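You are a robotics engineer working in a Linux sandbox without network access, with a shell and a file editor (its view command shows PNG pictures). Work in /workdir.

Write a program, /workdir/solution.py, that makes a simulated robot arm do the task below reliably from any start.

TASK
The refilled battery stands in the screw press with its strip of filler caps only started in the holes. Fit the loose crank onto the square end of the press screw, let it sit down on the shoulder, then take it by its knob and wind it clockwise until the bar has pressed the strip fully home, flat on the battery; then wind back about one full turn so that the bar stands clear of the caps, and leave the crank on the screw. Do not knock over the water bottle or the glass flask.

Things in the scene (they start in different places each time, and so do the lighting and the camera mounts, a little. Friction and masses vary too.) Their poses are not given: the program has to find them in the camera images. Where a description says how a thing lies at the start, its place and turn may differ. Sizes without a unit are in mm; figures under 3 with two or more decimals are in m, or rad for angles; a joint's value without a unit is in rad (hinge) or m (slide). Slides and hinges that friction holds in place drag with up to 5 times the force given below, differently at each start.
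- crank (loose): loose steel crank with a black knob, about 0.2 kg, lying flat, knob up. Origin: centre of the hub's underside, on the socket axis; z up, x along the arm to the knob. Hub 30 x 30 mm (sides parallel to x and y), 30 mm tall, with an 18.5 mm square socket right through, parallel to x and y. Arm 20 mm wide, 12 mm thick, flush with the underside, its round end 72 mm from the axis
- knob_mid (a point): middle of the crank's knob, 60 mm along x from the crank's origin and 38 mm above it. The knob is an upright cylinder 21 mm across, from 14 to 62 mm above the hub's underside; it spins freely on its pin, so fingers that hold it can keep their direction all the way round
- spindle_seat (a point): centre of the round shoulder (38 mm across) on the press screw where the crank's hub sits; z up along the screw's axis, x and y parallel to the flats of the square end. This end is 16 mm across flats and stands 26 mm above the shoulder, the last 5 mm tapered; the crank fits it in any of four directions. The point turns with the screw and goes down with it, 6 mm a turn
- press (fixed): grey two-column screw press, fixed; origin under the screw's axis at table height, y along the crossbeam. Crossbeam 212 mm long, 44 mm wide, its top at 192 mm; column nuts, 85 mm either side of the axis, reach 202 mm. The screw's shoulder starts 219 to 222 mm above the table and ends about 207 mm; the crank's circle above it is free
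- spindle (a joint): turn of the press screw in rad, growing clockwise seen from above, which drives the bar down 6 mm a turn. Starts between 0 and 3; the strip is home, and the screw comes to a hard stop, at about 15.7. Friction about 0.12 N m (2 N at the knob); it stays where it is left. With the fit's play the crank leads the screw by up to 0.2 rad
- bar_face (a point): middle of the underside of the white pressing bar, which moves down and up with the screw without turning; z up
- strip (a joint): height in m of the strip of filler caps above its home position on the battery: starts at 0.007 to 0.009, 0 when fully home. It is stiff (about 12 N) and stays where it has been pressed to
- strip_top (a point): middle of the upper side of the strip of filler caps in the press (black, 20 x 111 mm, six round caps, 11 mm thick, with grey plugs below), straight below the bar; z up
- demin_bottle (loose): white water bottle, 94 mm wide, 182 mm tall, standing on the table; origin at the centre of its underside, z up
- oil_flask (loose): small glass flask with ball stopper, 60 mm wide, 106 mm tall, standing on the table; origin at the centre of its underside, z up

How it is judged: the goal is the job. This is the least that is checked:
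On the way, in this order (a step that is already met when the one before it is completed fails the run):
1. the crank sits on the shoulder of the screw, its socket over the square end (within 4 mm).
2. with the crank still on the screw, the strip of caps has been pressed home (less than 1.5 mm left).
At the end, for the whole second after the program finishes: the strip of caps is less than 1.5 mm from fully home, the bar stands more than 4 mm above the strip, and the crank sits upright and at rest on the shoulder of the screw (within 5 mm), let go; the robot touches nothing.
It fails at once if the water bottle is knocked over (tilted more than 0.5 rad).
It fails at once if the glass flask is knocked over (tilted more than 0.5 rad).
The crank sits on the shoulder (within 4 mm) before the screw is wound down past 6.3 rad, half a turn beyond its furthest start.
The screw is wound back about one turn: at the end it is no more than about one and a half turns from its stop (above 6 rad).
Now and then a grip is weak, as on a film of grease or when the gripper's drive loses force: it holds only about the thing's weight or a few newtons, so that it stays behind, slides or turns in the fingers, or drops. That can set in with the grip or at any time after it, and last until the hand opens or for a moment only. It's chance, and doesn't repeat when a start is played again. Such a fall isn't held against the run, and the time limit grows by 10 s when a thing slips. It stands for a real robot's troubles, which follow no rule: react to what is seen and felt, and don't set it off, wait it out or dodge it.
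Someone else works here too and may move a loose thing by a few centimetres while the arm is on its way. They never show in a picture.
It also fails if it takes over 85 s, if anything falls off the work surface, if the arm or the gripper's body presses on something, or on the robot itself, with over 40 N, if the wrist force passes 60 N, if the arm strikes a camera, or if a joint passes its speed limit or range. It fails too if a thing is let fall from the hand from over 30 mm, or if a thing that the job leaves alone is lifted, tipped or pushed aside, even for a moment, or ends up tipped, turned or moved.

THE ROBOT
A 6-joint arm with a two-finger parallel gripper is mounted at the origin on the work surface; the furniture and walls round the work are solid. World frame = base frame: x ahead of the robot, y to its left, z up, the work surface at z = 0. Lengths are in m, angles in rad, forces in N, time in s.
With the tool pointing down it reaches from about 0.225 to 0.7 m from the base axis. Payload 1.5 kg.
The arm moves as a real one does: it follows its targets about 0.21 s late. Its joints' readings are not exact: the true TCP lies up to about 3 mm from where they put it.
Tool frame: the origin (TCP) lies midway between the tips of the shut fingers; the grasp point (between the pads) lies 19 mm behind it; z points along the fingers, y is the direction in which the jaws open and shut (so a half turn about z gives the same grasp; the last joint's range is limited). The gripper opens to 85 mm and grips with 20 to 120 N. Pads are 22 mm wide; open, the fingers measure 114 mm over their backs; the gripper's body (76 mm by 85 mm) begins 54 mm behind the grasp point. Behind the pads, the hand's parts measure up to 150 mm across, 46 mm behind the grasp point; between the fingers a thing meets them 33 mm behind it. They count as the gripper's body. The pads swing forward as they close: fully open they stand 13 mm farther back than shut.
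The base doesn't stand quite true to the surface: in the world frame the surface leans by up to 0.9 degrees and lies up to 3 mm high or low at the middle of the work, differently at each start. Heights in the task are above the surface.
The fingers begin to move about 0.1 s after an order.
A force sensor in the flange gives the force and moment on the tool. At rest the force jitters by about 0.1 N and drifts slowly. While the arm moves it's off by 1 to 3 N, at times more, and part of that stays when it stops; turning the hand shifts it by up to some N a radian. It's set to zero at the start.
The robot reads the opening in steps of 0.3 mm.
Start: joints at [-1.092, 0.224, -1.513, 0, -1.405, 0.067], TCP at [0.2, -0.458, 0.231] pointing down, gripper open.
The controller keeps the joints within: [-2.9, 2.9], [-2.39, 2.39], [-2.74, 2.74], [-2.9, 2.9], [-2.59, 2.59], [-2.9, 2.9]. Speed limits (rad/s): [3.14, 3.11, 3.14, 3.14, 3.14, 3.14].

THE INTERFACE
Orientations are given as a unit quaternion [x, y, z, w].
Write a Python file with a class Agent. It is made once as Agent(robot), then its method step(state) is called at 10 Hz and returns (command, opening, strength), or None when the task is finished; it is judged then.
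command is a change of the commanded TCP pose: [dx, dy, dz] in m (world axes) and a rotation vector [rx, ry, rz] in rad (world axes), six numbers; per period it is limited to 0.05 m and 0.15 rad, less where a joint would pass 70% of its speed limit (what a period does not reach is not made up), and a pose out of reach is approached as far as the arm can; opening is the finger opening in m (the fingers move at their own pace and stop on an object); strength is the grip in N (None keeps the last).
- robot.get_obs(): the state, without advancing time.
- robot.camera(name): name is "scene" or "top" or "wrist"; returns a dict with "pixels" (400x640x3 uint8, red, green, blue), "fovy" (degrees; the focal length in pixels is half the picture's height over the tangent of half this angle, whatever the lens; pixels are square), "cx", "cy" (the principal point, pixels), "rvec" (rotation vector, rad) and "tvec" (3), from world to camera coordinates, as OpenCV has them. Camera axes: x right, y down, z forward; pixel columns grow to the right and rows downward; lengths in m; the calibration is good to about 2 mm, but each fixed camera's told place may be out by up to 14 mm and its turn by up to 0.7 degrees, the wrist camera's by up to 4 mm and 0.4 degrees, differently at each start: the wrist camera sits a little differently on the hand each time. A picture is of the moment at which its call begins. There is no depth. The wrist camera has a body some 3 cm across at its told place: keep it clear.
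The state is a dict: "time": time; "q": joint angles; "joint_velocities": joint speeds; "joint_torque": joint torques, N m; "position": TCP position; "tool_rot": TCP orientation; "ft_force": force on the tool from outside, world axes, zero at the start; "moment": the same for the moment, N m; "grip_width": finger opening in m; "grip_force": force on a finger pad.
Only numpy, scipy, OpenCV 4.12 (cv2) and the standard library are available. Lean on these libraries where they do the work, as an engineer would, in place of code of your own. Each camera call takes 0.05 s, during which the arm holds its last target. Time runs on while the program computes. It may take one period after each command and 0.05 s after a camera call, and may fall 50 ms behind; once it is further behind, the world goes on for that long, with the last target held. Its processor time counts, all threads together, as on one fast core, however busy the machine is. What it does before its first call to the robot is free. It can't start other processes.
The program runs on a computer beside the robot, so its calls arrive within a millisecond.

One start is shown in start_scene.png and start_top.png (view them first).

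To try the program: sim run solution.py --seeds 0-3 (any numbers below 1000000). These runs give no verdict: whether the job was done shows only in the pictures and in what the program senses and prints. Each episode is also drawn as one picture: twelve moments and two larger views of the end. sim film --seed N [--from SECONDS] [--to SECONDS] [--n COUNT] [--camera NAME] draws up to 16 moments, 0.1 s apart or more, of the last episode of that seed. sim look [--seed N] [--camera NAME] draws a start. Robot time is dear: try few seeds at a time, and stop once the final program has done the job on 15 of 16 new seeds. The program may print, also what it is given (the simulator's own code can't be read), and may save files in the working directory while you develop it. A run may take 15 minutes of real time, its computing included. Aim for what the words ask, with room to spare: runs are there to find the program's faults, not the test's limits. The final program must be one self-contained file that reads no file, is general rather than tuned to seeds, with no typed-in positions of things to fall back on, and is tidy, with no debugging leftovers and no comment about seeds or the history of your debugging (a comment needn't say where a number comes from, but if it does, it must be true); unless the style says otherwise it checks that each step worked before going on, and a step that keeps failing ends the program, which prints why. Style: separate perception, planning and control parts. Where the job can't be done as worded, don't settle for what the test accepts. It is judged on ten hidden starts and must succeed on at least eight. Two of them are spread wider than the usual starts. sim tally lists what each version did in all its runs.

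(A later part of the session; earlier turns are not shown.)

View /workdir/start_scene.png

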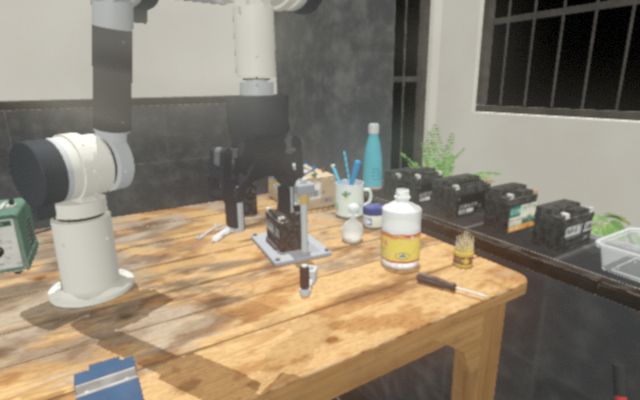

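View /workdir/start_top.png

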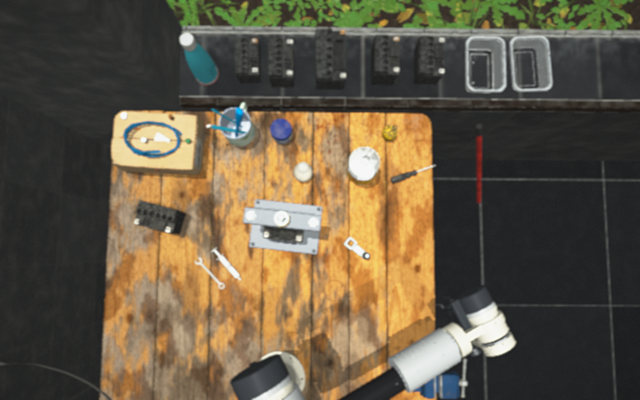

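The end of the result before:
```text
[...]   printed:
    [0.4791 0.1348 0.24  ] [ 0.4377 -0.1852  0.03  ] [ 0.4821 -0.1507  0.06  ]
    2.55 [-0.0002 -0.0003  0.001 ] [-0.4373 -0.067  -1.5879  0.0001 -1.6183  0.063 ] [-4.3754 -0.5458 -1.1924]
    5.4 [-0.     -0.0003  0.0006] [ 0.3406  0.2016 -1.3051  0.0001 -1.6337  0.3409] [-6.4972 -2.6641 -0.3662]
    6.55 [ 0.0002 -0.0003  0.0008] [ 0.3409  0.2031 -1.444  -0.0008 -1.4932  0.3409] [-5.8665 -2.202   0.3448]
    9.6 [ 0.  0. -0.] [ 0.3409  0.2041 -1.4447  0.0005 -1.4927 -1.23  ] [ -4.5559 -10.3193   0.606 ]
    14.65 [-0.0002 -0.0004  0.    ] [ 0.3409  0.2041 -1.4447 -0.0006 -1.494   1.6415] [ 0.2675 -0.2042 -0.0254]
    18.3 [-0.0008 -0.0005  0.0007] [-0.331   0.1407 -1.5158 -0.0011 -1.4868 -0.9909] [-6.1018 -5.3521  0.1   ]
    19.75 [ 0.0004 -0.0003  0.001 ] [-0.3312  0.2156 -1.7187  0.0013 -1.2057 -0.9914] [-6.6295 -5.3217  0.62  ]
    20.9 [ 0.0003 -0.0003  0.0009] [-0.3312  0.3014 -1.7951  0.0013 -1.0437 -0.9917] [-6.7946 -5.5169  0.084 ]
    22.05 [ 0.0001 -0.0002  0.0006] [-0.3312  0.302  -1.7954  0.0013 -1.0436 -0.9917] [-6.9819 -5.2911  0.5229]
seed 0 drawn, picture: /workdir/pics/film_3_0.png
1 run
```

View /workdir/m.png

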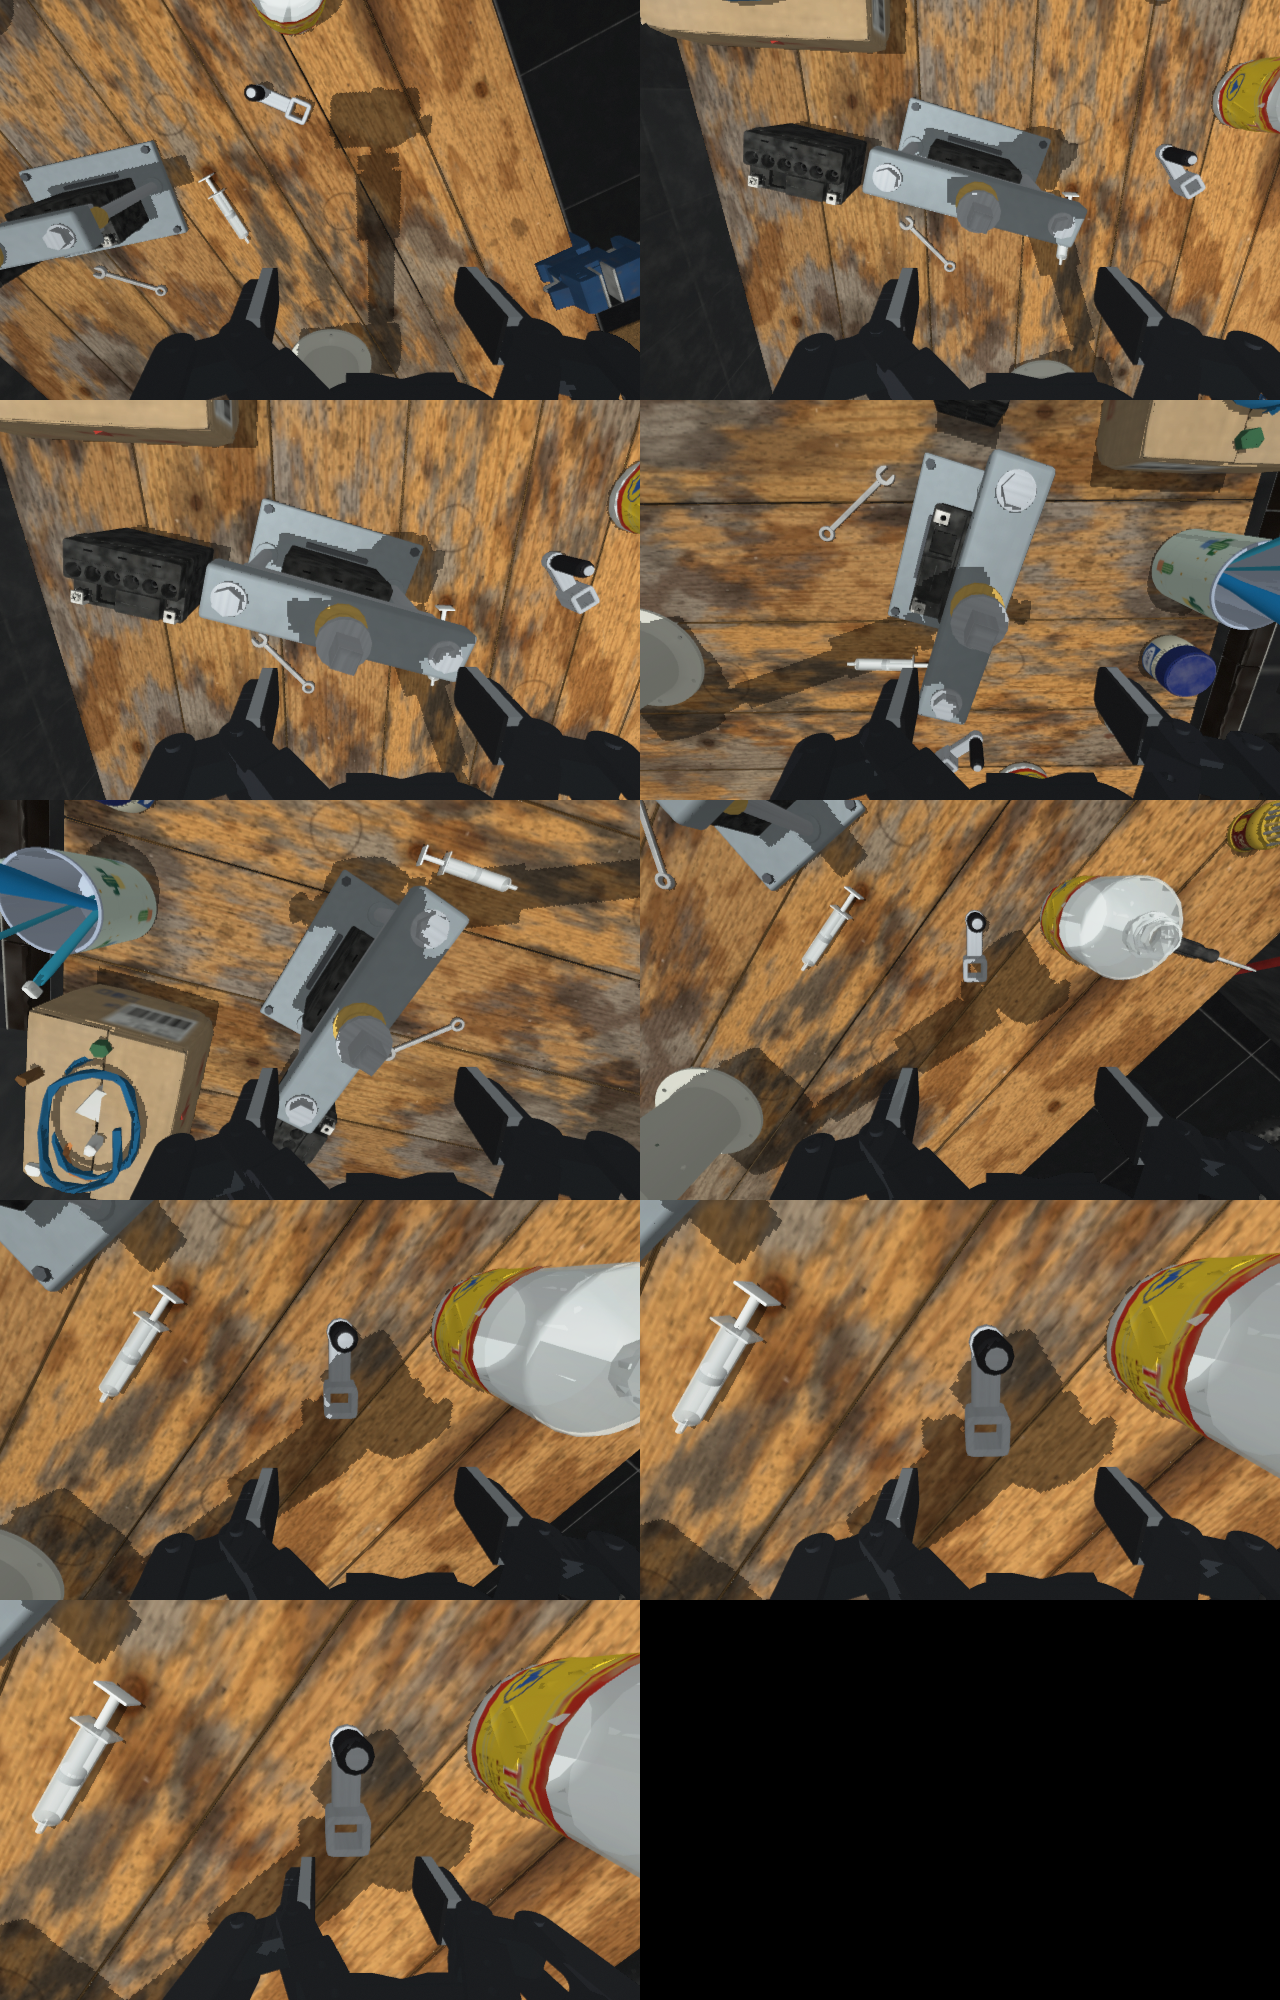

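```bash
cd /workdir; python3 -c "
import cv2,numpy as np,pickle
ims,log=pickle.load(open('d/p0.pk','rb'))
def cr(i,u,v,h=55,g=1):
    a=ims[i][1]['pixels'][v-h:v+h,u-h:u+h,::-1]
    a=np.clip((a.astype(float)-20)*g,0,255).astype('uint8')
    return cv2.resize(a,(550,550),interpolation=cv2.INTER_CUBIC)
cv2.imwrite('m.png',np.vstack([np.hstack([cr(1,338,210,g=2),cr(2,342,240,g=2),cr(3,338,220,g=2)]),np.hstack([cr(4,362,240,g=2),cr(7,348,190,75,g=2),cr(0,278,105)])]))
for s,p,q in log[0:60:2]: print(round(s['time'],2),np.round(s['position']-p,4),np.round(s['ft_force'],2),np.round(s['moment'],2))
print([ (round(s['time'],2),round(s['grip_width'],4)) for s,p,q in log[-12:]])
"
```

View /workdir/m.png

```text
0.0 [-0.0012 -0.0021 -0.0008] [0. 0. 0.] [-0. -0.  0.]
0.25 [-0.01   -0.0173 -0.0066] [-0.37 -0.31  0.01] [-0.01  0.01 -0.01]
0.45 [-0.0196 -0.0377 -0.0121] [-0.69 -0.78 -0.14] [-0.04  0.05 -0.01]
0.65 [-0.0277 -0.0497 -0.0178] [-1.21  0.6   0.04] [-0.01  0.04 -0.01]
0.85 [-0.0324 -0.0582 -0.021 ] [-0.79 -1.27 -0.2 ] [-0.02  0.04 -0.01]
1.05 [-0.0342 -0.0617 -0.0222] [-1.84 -0.13 -0.58] [-0.01  0.08 -0.01]
1.25 [-0.033  -0.0596 -0.0213] [-2.72 -0.5   0.02] [-0.02  0.08  0.  ]
1.45 [-0.029  -0.0516 -0.0189] [-2.93 -1.26 -0.47] [-0.02  0.1   0.01]
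1.65 [-0.0236 -0.037  -0.0172] [-2.62  0.78 -0.41] [0.01 0.09 0.02]
1.85 [-0.0129 -0.0184 -0.0097] [-3.07 -0.5  -0.65] [-0.01  0.12  0.02]
2.05 [-0.0033 -0.004  -0.0024] [-3.15 -0.31 -0.66] [-0.02  0.12  0.03]
2.25 [-0.0007 -0.0007  0.0002] [-4.53 -0.22 -0.74] [-0.02  0.17  0.03]
2.45 [-0.0003 -0.0003  0.0009] [-4.59 -0.18 -1.07] [-0.02  0.16  0.03]
2.7 [-0.0031 -0.008   0.0011] [-4.23 -0.41 -1.16] [-0.02  0.16  0.03]
2.9 [-0.0094 -0.0259  0.0011] [-3.73 -1.29 -0.31] [-0.04  0.15  0.02]
3.1 [-0.0143 -0.0436  0.0016] [-3.64 -0.57  0.18] [-0.06  0.14  0.02]
3.3 [-0.0195 -0.0565  0.0018] [-4.6  -1.45 -1.11] [-0.06  0.17  0.04]
3.5 [-0.0235 -0.0649  0.0018] [-4.02 -0.63 -0.93] [-0.04  0.15  0.04]
3.7 [-0.0276 -0.0687  0.0013] [-4.87 -1.79 -0.12] [-0.05  0.17  0.03]
3.9 [-0.0276 -0.0684  0.0016] [-5.04 -1.99 -1.26] [-0.05  0.17  0.03]
4.1 [-0.0257 -0.0633  0.0017] [-5.2  -2.55 -0.32] [-0.06  0.19  0.04]
4.3 [-0.0215 -0.0534  0.0019] [-5.1  -2.22 -0.59] [-0.08  0.19  0.04]
4.5 [-0.0161 -0.0388  0.0019] [-5.74 -2.4  -0.66] [-0.08  0.2   0.04]
4.7 [-0.0079 -0.0195  0.0013] [-6.11 -2.53  0.38] [-0.05  0.19  0.04]
4.9 [-0.0018 -0.0046  0.0004] [-5.87 -2.28 -0.36] [-0.07  0.21  0.04]
5.1 [-0.0003 -0.0009  0.0005] [-6.43 -2.69 -0.46] [-0.1   0.21  0.06]
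5.3 [-0.0001 -0.0004  0.0006] [-6.26 -2.8  -0.3 ] [-0.1   0.22  0.05]
5.55 [ 0.     -0.0002  0.0217] [-6.29 -3.    0.06] [-0.11  0.22  0.05]
5.75 [0.0013 0.     0.047 ] [-5.55 -2.29  1.42] [-0.05  0.18  0.05]
5.95 [ 0.0002 -0.0004  0.0233] [-4.88 -2.22  0.1 ] [-0.07  0.18  0.05]
[(20.8, 0.085), (20.9, 0.085), (21.05, 0.085), (21.15, 0.0729), (21.25, 0.0586), (21.35, 0.05), (21.45, 0.05), (21.55, 0.05), (21.65, 0.05), (21.75, 0.05), (21.85, 0.05), (21.95, 0.05)]
```

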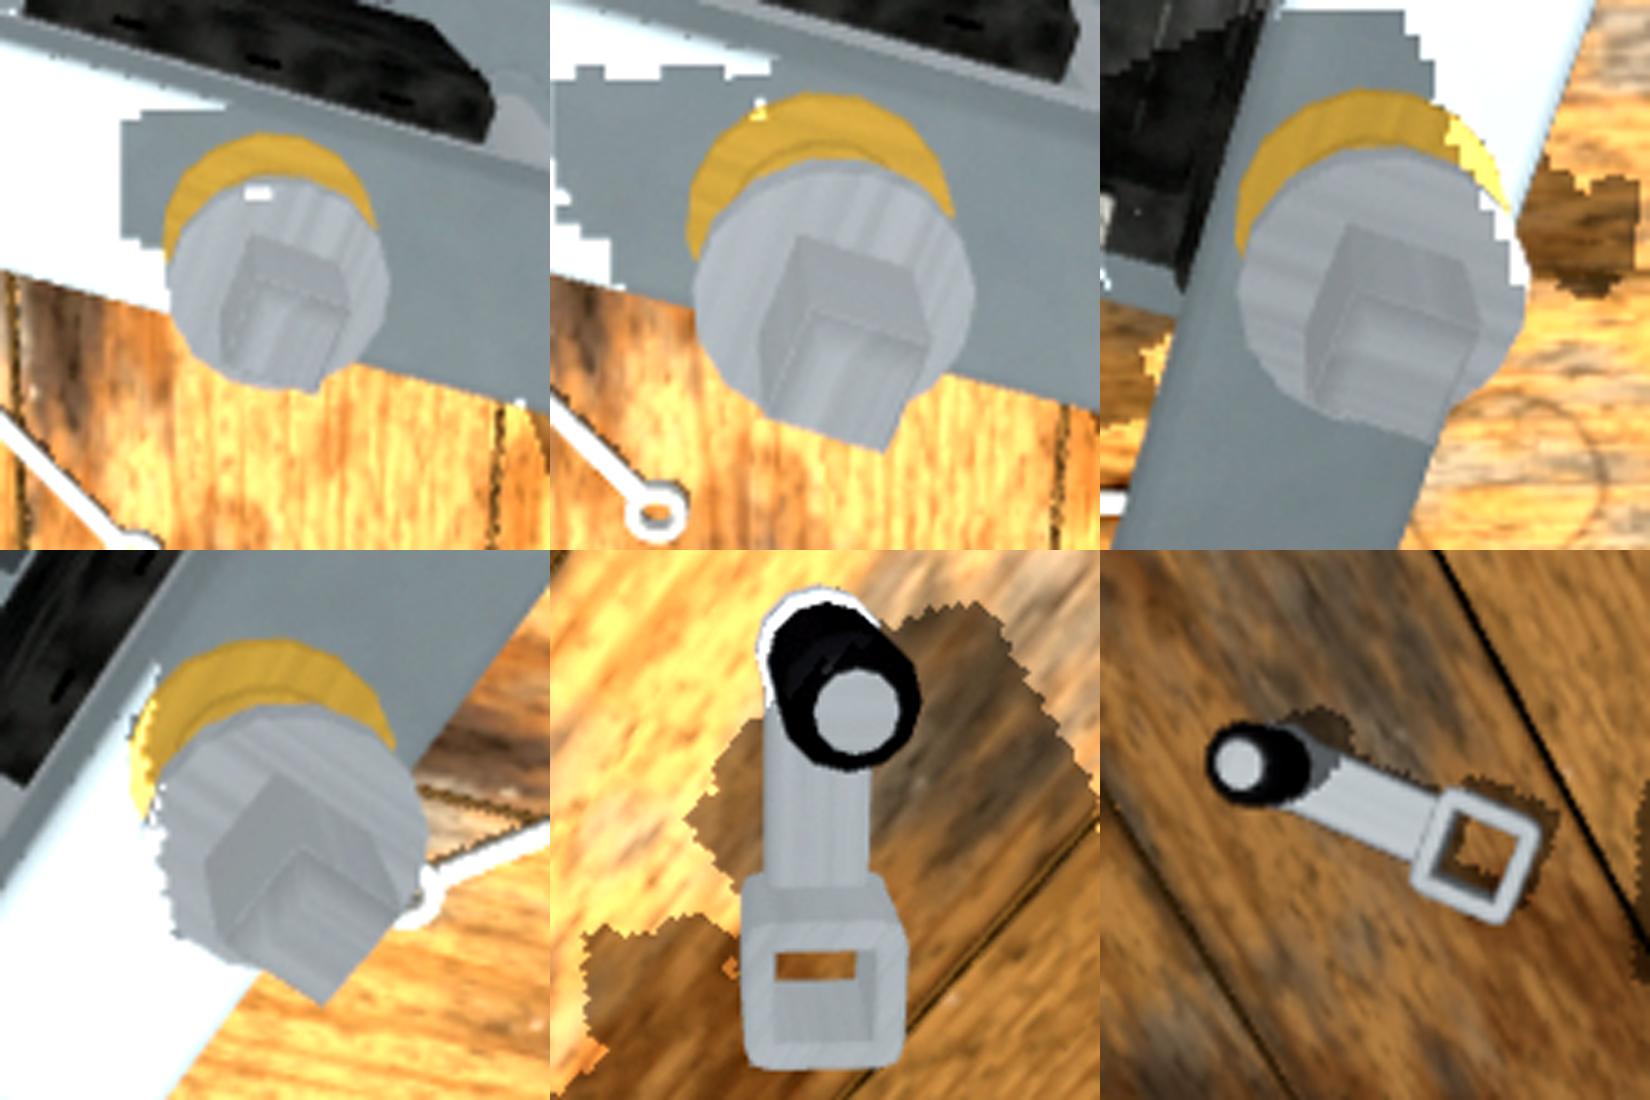

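```bash
cd /workdir; mkdir -p d/top; for s in $(seq 0 47); do f=$(sim look --seed $s --camera top | awk '{print $2}'); mv $f d/top/$s.png; done; python3 -c "
import cv2,numpy as np
im=[cv2.imread(f'd/top/{i}.png')[105:305,160:440] for i in range(48)]
cv2.imwrite('m.png',np.vstack([np.hstack(im[i:i+6]) for i in range(0,48,6)]))"
```

View /workdir/m.png

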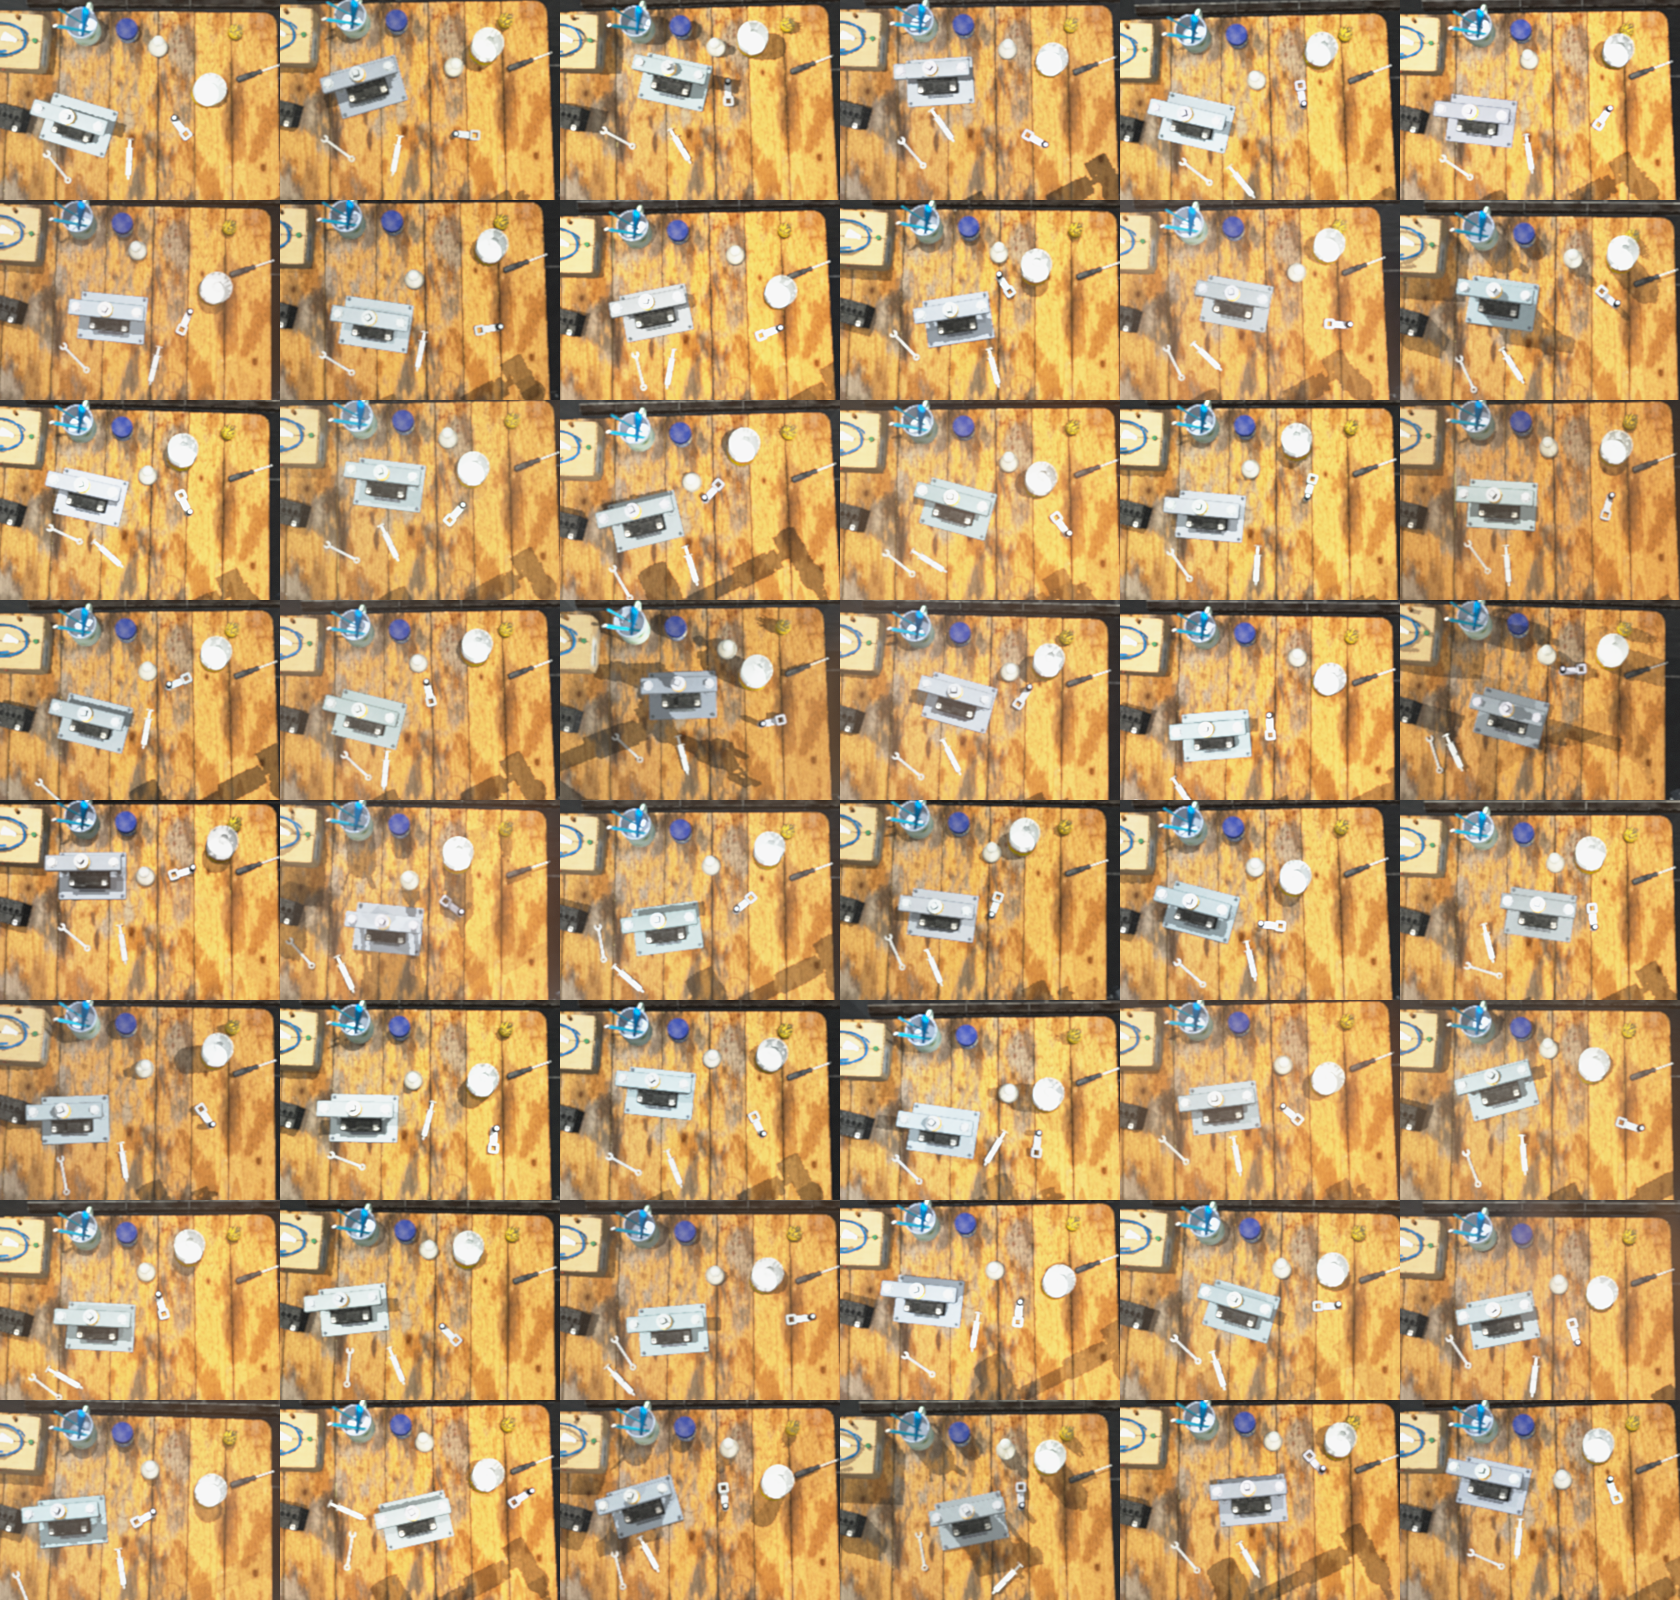

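```bash
cd /workdir; cat > p1.py <<'E'
"""Fit a loose crank on a screw press, wind the press home, and wind it back one turn.

The file has three parts: perception (poses from pictures), planning (grasps and paths that
keep clear of things) and control (arm motion, force feedback and the order of the job).
Lengths are in m, angles in rad, forces in N. A pose is a 4x4 matrix.
"""
import cv2
import numpy as np
from scipy.optimize import least_squares
from scipy.spatial.transform import Rotation

cv2.setNumThreads(1)

MM = 1e-3
UP = np.array([0.0, 0.0, 1.0])

# Crank, in its own frame.
HUB_HALF, HUB_TOP, SOCKET_HALF = 15 * MM, 30 * MM, 9.25 * MM
ARM_HALF, ARM_TOP = 10 * MM, 12 * MM
KNOB_X, KNOB_RADIUS, KNOB_BOTTOM, KNOB_TOP = 60 * MM, 10.5 * MM, 14 * MM, 62 * MM
CAP_RADIUS, CAP_TOP = 6 * MM, 63.5 * MM

# Press, in a frame on the table under the screw; square end, in a frame on the shoulder.
BEAM_HALF_WIDTH, BEAM_HALF_LENGTH, BEAM_TOP = 22 * MM, 106 * MM, 192 * MM
PLATE_HALF_WIDTH, PLATE_HALF_LENGTH, PLATE_TOP = 75 * MM, 108 * MM, 10 * MM
COLUMN_Y, NUT_TOP = 85 * MM, 202 * MM
SHOULDER_RADIUS, SHOULDER_START = 19 * MM, 220.5 * MM
SQUARE_HALF, SQUARE_TOP, TAPER_START, TIP_HALF = 8 * MM, 26 * MM, 21 * MM, 6 * MM
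BUSH_RADIUS = 20 * MM
LEAD = 6 * MM / (2 * np.pi)


def pose(position=(0, 0, 0), yaw=0.0, pitch=0.0, roll=0.0):
    matrix = np.eye(4)
    matrix[:3, :3] = Rotation.from_euler("ZYX", [yaw, pitch, roll]).as_matrix()
    matrix[:3, 3] = position
    return matrix


def apply(matrix, points):
    return np.asarray(points) @ matrix[:3, :3].T + matrix[:3, 3]


def yaw_of(matrix):
    return np.arctan2(matrix[1, 0], matrix[0, 0])


def wrap(angle, period=2 * np.pi):
    return (angle + period / 2) % period - period / 2


def heading(angle):
    return np.array([np.cos(angle), np.sin(angle), 0.0])


def ring(radius, z, count, x=0.0, y=0.0):
    angles = np.linspace(0, 2 * np.pi, count, endpoint=False)
    return np.c_[x + radius * np.cos(angles), y + radius * np.sin(angles), np.full(count, z)]


def grid(xs, ys, zs):
    return np.stack(np.meshgrid(xs, ys, zs, indexing="ij"), axis=-1).reshape(-1, 3).astype(float)


# ======================================================================================
# Perception
# ======================================================================================

class View:
    """A picture with its camera's pose, and the hand's pose and opening when it was taken."""

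    def __init__(self, shot, hand=None, opening=None):
        self.pixels = shot["pixels"].astype(np.float32)
        focal = self.pixels.shape[0] / 2 / np.tan(np.radians(shot["fovy"]) / 2)
        self.intrinsics = np.array([[focal, 0, shot["cx"]], [0, focal, shot["cy"]], [0, 0, 1]])
        self.from_world = pose(np.ravel(shot["tvec"]))
        self.from_world[:3, :3] = Rotation.from_rotvec(np.ravel(shot["rvec"])).as_matrix()
        self.hand, self.opening = hand, opening

    def project(self, points, from_object):
        image = apply(from_object, points) @ self.intrinsics.T
        return image[:, :2] / image[:, 2:]

    def plan(self, channel, z, corner, cell, shape):
        """The channel resampled on a level grid at height z, indexed [x, y]."""
        to_world = np.array([[0, cell, corner[0]], [cell, 0, corner[1]], [0, 0, z], [0, 0, 1]])
        homography = self.intrinsics @ self.from_world[:3] @ to_world
        return cv2.warpPerspective(channel, homography, (int(shape[1]), int(shape[0])),
                                   flags=cv2.INTER_LINEAR | cv2.WARP_INVERSE_MAP)

    def blue(self):
        return np.ascontiguousarray(self.pixels[..., 2]) / 255

    def greyness(self):
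        """About 1 on steel and grey paint, 0 on wood and -1 on black, in light or shade."""
        red, blue = self.pixels[..., 0], self.pixels[..., 2]
        grey = np.clip((blue / (red + 1) - 0.55) / 0.4, 0, 1)
        dark = np.clip((65 - np.maximum(red, blue)) / 30, 0, 1)
        return grey * (1 - dark) - dark


def layout(*parts):
    """Points on and round a thing, each with the shade expected there."""
    return (np.vstack([points for points, _ in parts]),
            np.concatenate([np.full(len(points), float(shade)) for points, shade in parts]))


def crank_layout():
    rim = grid([-12, -6, 0, 6, 12], [-12, -6, 0, 6, 12], [30])
    rim = rim[np.abs(rim[:, :2]).max(axis=1) == 12]
    beside = np.vstack([grid([-12, -4, 4, 12], [-22, 22], [12]), grid([-22], [-12, -4, 4, 12], [12]),
                        grid([26, 34, 42], [-17, 17], [12]), grid([54, 66], [-21, 21], [12]),
                        grid([83], [-8, 0, 8], [12])])
    return layout((rim * MM, 1), (grid([22, 28, 34, 40], [-5, 0, 5], [12]) * MM, 1),
                  (beside * MM, 0), (grid([-3, 3], [-3, 3], [12]) * MM, 0.2),
                  (ring(8.5 * MM, KNOB_TOP, 12, KNOB_X), -0.7), (ring(1.5 * MM, KNOB_TOP, 4, KNOB_X), 1))


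def press_layout():
    along = np.linspace(-98, 98, 11)
    return layout((grid([-16, 16], along, [192]) * MM, 1),
                  (grid([-66, 66], along, [10]) * MM, 1), (grid([-45, 45], [-98, 98], [10]) * MM, 1),
                  (grid([-85, 85], along, [10]) * MM, 0),
                  (grid([-65, -45, 45, 65], [-118, 118], [10]) * MM, 0))


def round_layout(radius, z):
    return layout((ring(0.8 * radius, z, 16), 1), (ring(0.4 * radius, z, 8), 1),
                  (ring(radius + 12 * MM, z, 24), 0))


def match_layout(view, channel, pattern, low, high, cell, yaws, count=1):
    """The best places (score, pose) for a thing standing on the table between two corners.

    The score is the correlation of the channel with the shades that the pattern expects.
    """
    points, shades = pattern
    weights = (shades - shades.mean()) / np.linalg.norm(shades - shades.mean())
    border = int(np.linalg.norm(points[:, :2], axis=1).max() / cell) + 2
    low = np.asarray(low, float)
    shape = np.ceil((np.asarray(high) - low) / cell).astype(int) + 1
    plans = {}
    for z in set(points[:, 2]):
        plan = view.plan(channel, z, low - border * cell, cell, shape + 2 * border)
        plans[z] = cv2.GaussianBlur(plan, (0, 0), 0.5)
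    best, best_yaw = np.full(shape, -1.0), np.zeros(shape)
    for yaw in yaws:
        shifts = np.rint(apply(pose(yaw=yaw), points)[:, :2] / cell).astype(int) + border
        total, squares, product = np.zeros((3, *shape), np.float32)
        for (i, j), z, weight in zip(shifts, points[:, 2], weights):
            patch = plans[z][i:i + shape[0], j:j + shape[1]]
            cv2.accumulate(patch, total)
            cv2.accumulateSquare(patch, squares)
            cv2.scaleAdd(patch, weight, product, product)
        score = product / np.sqrt(np.maximum(squares - total ** 2 / len(points), 0) + 0.004 * len(points))
        best_yaw[score > best] = yaw
        best = np.maximum(best, score)
    found, reach = [], int(25 * MM / cell)
    for _ in range(count):
        i, j = np.unravel_index(best.argmax(), best.shape)
        found.append((best[i, j], pose((low[0] + i * cell, low[1] + j * cell, 0), best_yaw[i, j])))
        best[max(i - reach, 0):i + reach + 1, max(j - reach, 0):j + reach + 1] = -1
    return found
E
cat > t2.py <<'E'
from p1 import *
import pickle,glob,time
c=pickle.load(open(sorted(glob.glob('d/start_*'))[0],'rb'))['top']
out=[];res=[]
lo,hi=(0.22,-0.42),(0.74,0.36)
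for s in range(48):
    im=cv2.imread(f'd/top/{s}.png'); v=View(dict(c,pixels=im[...,::-1]))
    t=time.process_time()
    g=v.greyness(); b=v.blue()
    P=match_layout(v,g,press_layout(),lo,hi,6*MM,np.arange(-np.pi/2,np.pi/2,0.1),2)
    C=match_layout(v,b,crank_layout(),lo,hi,3*MM,np.arange(0,2*np.pi,np.pi/18),2)
    B=match_layout(v,b,round_layout(.047,.09),lo,hi,4*MM,[0],3)
    F=match_layout(v,b,round_layout(.030,.04),lo,hi,3*MM,[0],3)
    print(s,round(time.process_time()-t,2),*[np.round([x[0] for x in X],2) for X in (P,C,B,F)],np.round(P[0][1][:2,3],2),np.round(C[0][1][:2,3],2))
    im=cv2.resize(im,None,fx=1,fy=1)
    def dr(T,pts,col):
        cv2.polylines(im,[np.rint(v.project(pts,v.from_world@T)).astype(np.int32)],True,col,1)
    dr(P[0][1],np.array([[-22,-106,192],[22,-106,192],[22,106,192],[-22,106,192]])*MM,(0,0,255))
    dr(C[0][1],np.array([[-15,-15,30],[-15,15,30],[60,0,62]])*MM,(255,0,0))
    dr(B[0][1],ring(.047,.09,20),(0,160,0)); dr(F[0][1],ring(.03,.04,20),(255,0,255))
    out.append(im[105:305,160:440]); res.append((P,C,B,F))
pickle.dump(res,open('d/res.pk','wb'))
cv2.imwrite('m.png',np.vstack([np.hstack(out[i:i+6]) for i in range(0,48,6)]))
E
python3 t2.py
```

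View /workdir/m.png

```text
0 0.13 [0.92 0.66] [0.74 0.69] [0.97 0.73 0.63] [0.94 0.9  0.66] [0.43 0.14] [ 0.4  -0.19]
1 0.1 [0.93 0.67] [0.67 0.66] [0.96 0.58 0.56] [0.92 0.92 0.72] [0.55 0.11] [ 0.6  -0.15]
2 0.12 [0.91 0.65] [0.82 0.69] [0.95 0.74 0.6 ] [0.93 0.92 0.72] [0.56 0.02] [ 0.5  -0.13]
3 0.11 [0.9  0.66] [0.73 0.68] [0.97 0.76 0.6 ] [0.92 0.9  0.79] [0.56 0.07] [ 0.39 -0.19]
4 0.11 [0.94 0.67] [0.72 0.67] [0.95 0.72 0.63] [0.94 0.93 0.77] [0.44 0.14] [ 0.54 -0.17]
5 0.12 [0.94 0.69] [0.74 0.7 ] [0.95 0.76 0.51] [0.95 0.91 0.75] [0.44 0.13] [ 0.42 -0.23]
6 0.12 [0.93 0.64] [0.77 0.69] [0.96 0.65 0.63] [0.93 0.91 0.73] [0.45 0.04] [ 0.41 -0.17]
7 0.11 [0.95 0.67] [0.77 0.68] [0.94 0.66 0.57] [0.93 0.9  0.74] [0.43 0.08] [ 0.4  -0.23]
8 0.11 [0.89 0.69] [0.8  0.69] [0.97 0.75 0.53] [0.94 0.89 0.77] [0.47 0.08] [ 0.39 -0.23]
9 0.11 [0.88 0.63] [0.75 0.7 ] [0.93 0.71 0.6 ] [0.94 0.9  0.73] [0.44 0.02] [ 0.52 -0.14]
10 0.1 [0.92 0.65] [0.68 0.66] [0.97 0.76 0.62] [0.93 0.92 0.73] [0.5  0.02] [ 0.42 -0.26]
11 0.09 [0.92 0.66] [0.78 0.67] [0.96 0.71 0.63] [0.93 0.92 0.73] [0.5  0.07] [ 0.52 -0.24]
12 0.09 [0.91 0.68] [0.73 0.68] [0.95 0.74 0.53] [0.94 0.92 0.81] [0.51 0.1 ] [ 0.51 -0.17]
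13 0.09 [0.93 0.67] [0.78 0.68] [0.96 0.64 0.56] [0.91 0.9  0.73] [0.55 0.05] [ 0.44 -0.14]
14 0.1 [0.9  0.71] [0.73 0.65] [0.96 0.77 0.65] [0.93 0.91 0.72] [0.44 0.12] [ 0.55 -0.11]
15 0.1 [0.9  0.65] [0.72 0.68] [0.94 0.71 0.61] [0.94 0.88 0.77] [0.47 0.02] [ 0.44 -0.28]
16 0.13 [0.92 0.67] [0.73 0.66] [0.96 0.71 0.54] [0.95 0.91 0.75] [0.45 0.1 ] [ 0.56 -0.21]
17 0.13 [0.91 0.65] [0.81 0.68] [0.94 0.62 0.59] [0.91 0.91 0.76] [0.49 0.07] [ 0.45 -0.25]
18 0.12 [0.92 0.67] [0.79 0.68] [0.96 0.76 0.55] [0.92 0.91 0.72] [0.44 0.09] [ 0.57 -0.19]
19 0.11 [0.9  0.65] [0.76 0.68] [0.96 0.76 0.56] [0.91 0.9  0.72] [0.45 0.11] [ 0.5  -0.08]
20 0.11 [0.93 0.67] [0.68 0.68] [0.97 0.63 0.58] [0.92 0.91 0.82] [0.52 0.01] [0.55 0.09]
21 0.14 [0.91 0.63] [0.79 0.65] [0.96 0.71 0.57] [0.94 0.87 0.71] [0.5  0.01] [ 0.48 -0.17]
22 0.12 [0.95 0.69] [0.71 0.68] [0.96 0.74 0.64] [0.94 0.89 0.74] [0.39 0.09] [ 0.39 -0.08]
23 0.12 [0.9  0.65] [0.69 0.68] [0.97 0.69 0.61] [0.95 0.83 0.68] [0.45 0.04] [ 0.6  -0.18]
24 0.11 [0.88 0.65] [0.8  0.68] [0.92 0.57 0.55] [0.95 0.89 0.7 ] [0.58 0.1 ] [ 0.58 -0.16]
25 0.12 [0.9  0.65] [0.7  0.67] [0.96 0.62 0.58] [0.93 0.92 0.7 ] [0.41 0.05] [ 0.38 -0.03]
26 0.14 [0.91 0.68] [0.69 0.68] [0.96 0.75 0.54] [0.93 0.92 0.75] [0.42 0.05] [ 0.6  -0.09]
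27 0.13 [0.89 0.57] [0.76 0.7 ] [0.95 0.57 0.55] [0.94 0.9  0.72] [0.45 0.07] [ 0.51 -0.1 ]
28 0.12 [0.88 0.66] [0.69 0.67] [0.94 0.71 0.59] [0.95 0.92 0.66] [0.47 0.13] [ 0.42 -0.11]
29 0.11 [0.94 0.66] [0.69 0.68] [0.95 0.75 0.55] [0.92 0.91 0.73] [ 0.46 -0.05] [ 0.47 -0.21]
30 0.11 [0.9  0.66] [0.72 0.68] [0.95 0.59 0.55] [0.92 0.9  0.74] [0.45 0.15] [ 0.47 -0.24]
31 0.12 [0.79 0.62] [0.7  0.67] [0.95 0.68 0.54] [0.95 0.9  0.7 ] [0.45 0.13] [ 0.35 -0.27]
32 0.12 [0.93 0.68] [0.78 0.69] [0.93 0.73 0.62] [0.94 0.88 0.74] [0.53 0.07] [ 0.44 -0.21]
33 0.12 [0.94 0.7 ] [0.71 0.69] [0.96 0.7  0.6 ] [0.95 0.94 0.73] [0.41 0.06] [ 0.34 -0.22]
34 0.11 [0.9  0.65] [0.77 0.65] [0.96 0.7  0.57] [0.93 0.89 0.78] [0.48 0.06] [ 0.44 -0.16]
35 0.11 [0.91 0.72] [0.81 0.69] [0.95 0.69 0.58] [0.92 0.91 0.75] [0.54 0.07] [ 0.43 -0.3 ]
36 0.14 [0.89 0.67] [0.77 0.68] [0.94 0.73 0.6 ] [0.94 0.91 0.75] [0.42 0.07] [ 0.46 -0.13]
37 0.12 [0.84 0.67] [0.77 0.67] [0.94 0.74 0.59] [0.93 0.92 0.74] [0.47 0.15] [ 0.38 -0.16]
38 0.11 [0.94 0.68] [0.74 0.67] [0.95 0.73 0.67] [0.93 0.92 0.77] [0.41 0.03] [ 0.43 -0.33]
39 0.11 [0.95 0.65] [0.74 0.65] [0.96 0.75 0.55] [0.93 0.92 0.75] [0.5  0.11] [ 0.43 -0.16]
40 0.12 [0.91 0.65] [0.7  0.68] [0.96 0.75 0.61] [0.93 0.92 0.76] [0.47 0.01] [ 0.48 -0.23]
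41 0.13 [0.89 0.66] [0.74 0.67] [0.96 0.72 0.57] [0.91 0.88 0.83] [0.44 0.07] [ 0.42 -0.15]
42 0.13 [0.87 0.67] [0.74 0.66] [0.96 0.7  0.61] [0.93 0.92 0.69] [0.44 0.16] [ 0.44 -0.04]
43 0.12 [0.95 0.66] [0.74 0.69] [0.97 0.74 0.54] [0.93 0.92 0.75] [ 0.44 -0.04] [ 0.49 -0.34]
44 0.11 [0.88 0.69] [0.68 0.67] [0.96 0.72 0.58] [0.93 0.89 0.74] [0.49 0.12] [ 0.66 -0.15]
45 0.13 [0.89 0.66] [0.68 0.67] [0.96 0.71 0.62] [0.92 0.91 0.74] [ 0.44 -0.02] [ 0.54 -0.18]
46 0.13 [0.91 0.65] [0.79 0.69] [0.95 0.69 0.56] [0.93 0.91 0.71] [ 0.5  -0.02] [ 0.64 -0.2 ]
47 0.12 [0.9  0.68] [0.83 0.67] [0.95 0.73 0.54] [0.92 0.92 0.75] [0.55 0.1 ] [ 0.5  -0.28]
```

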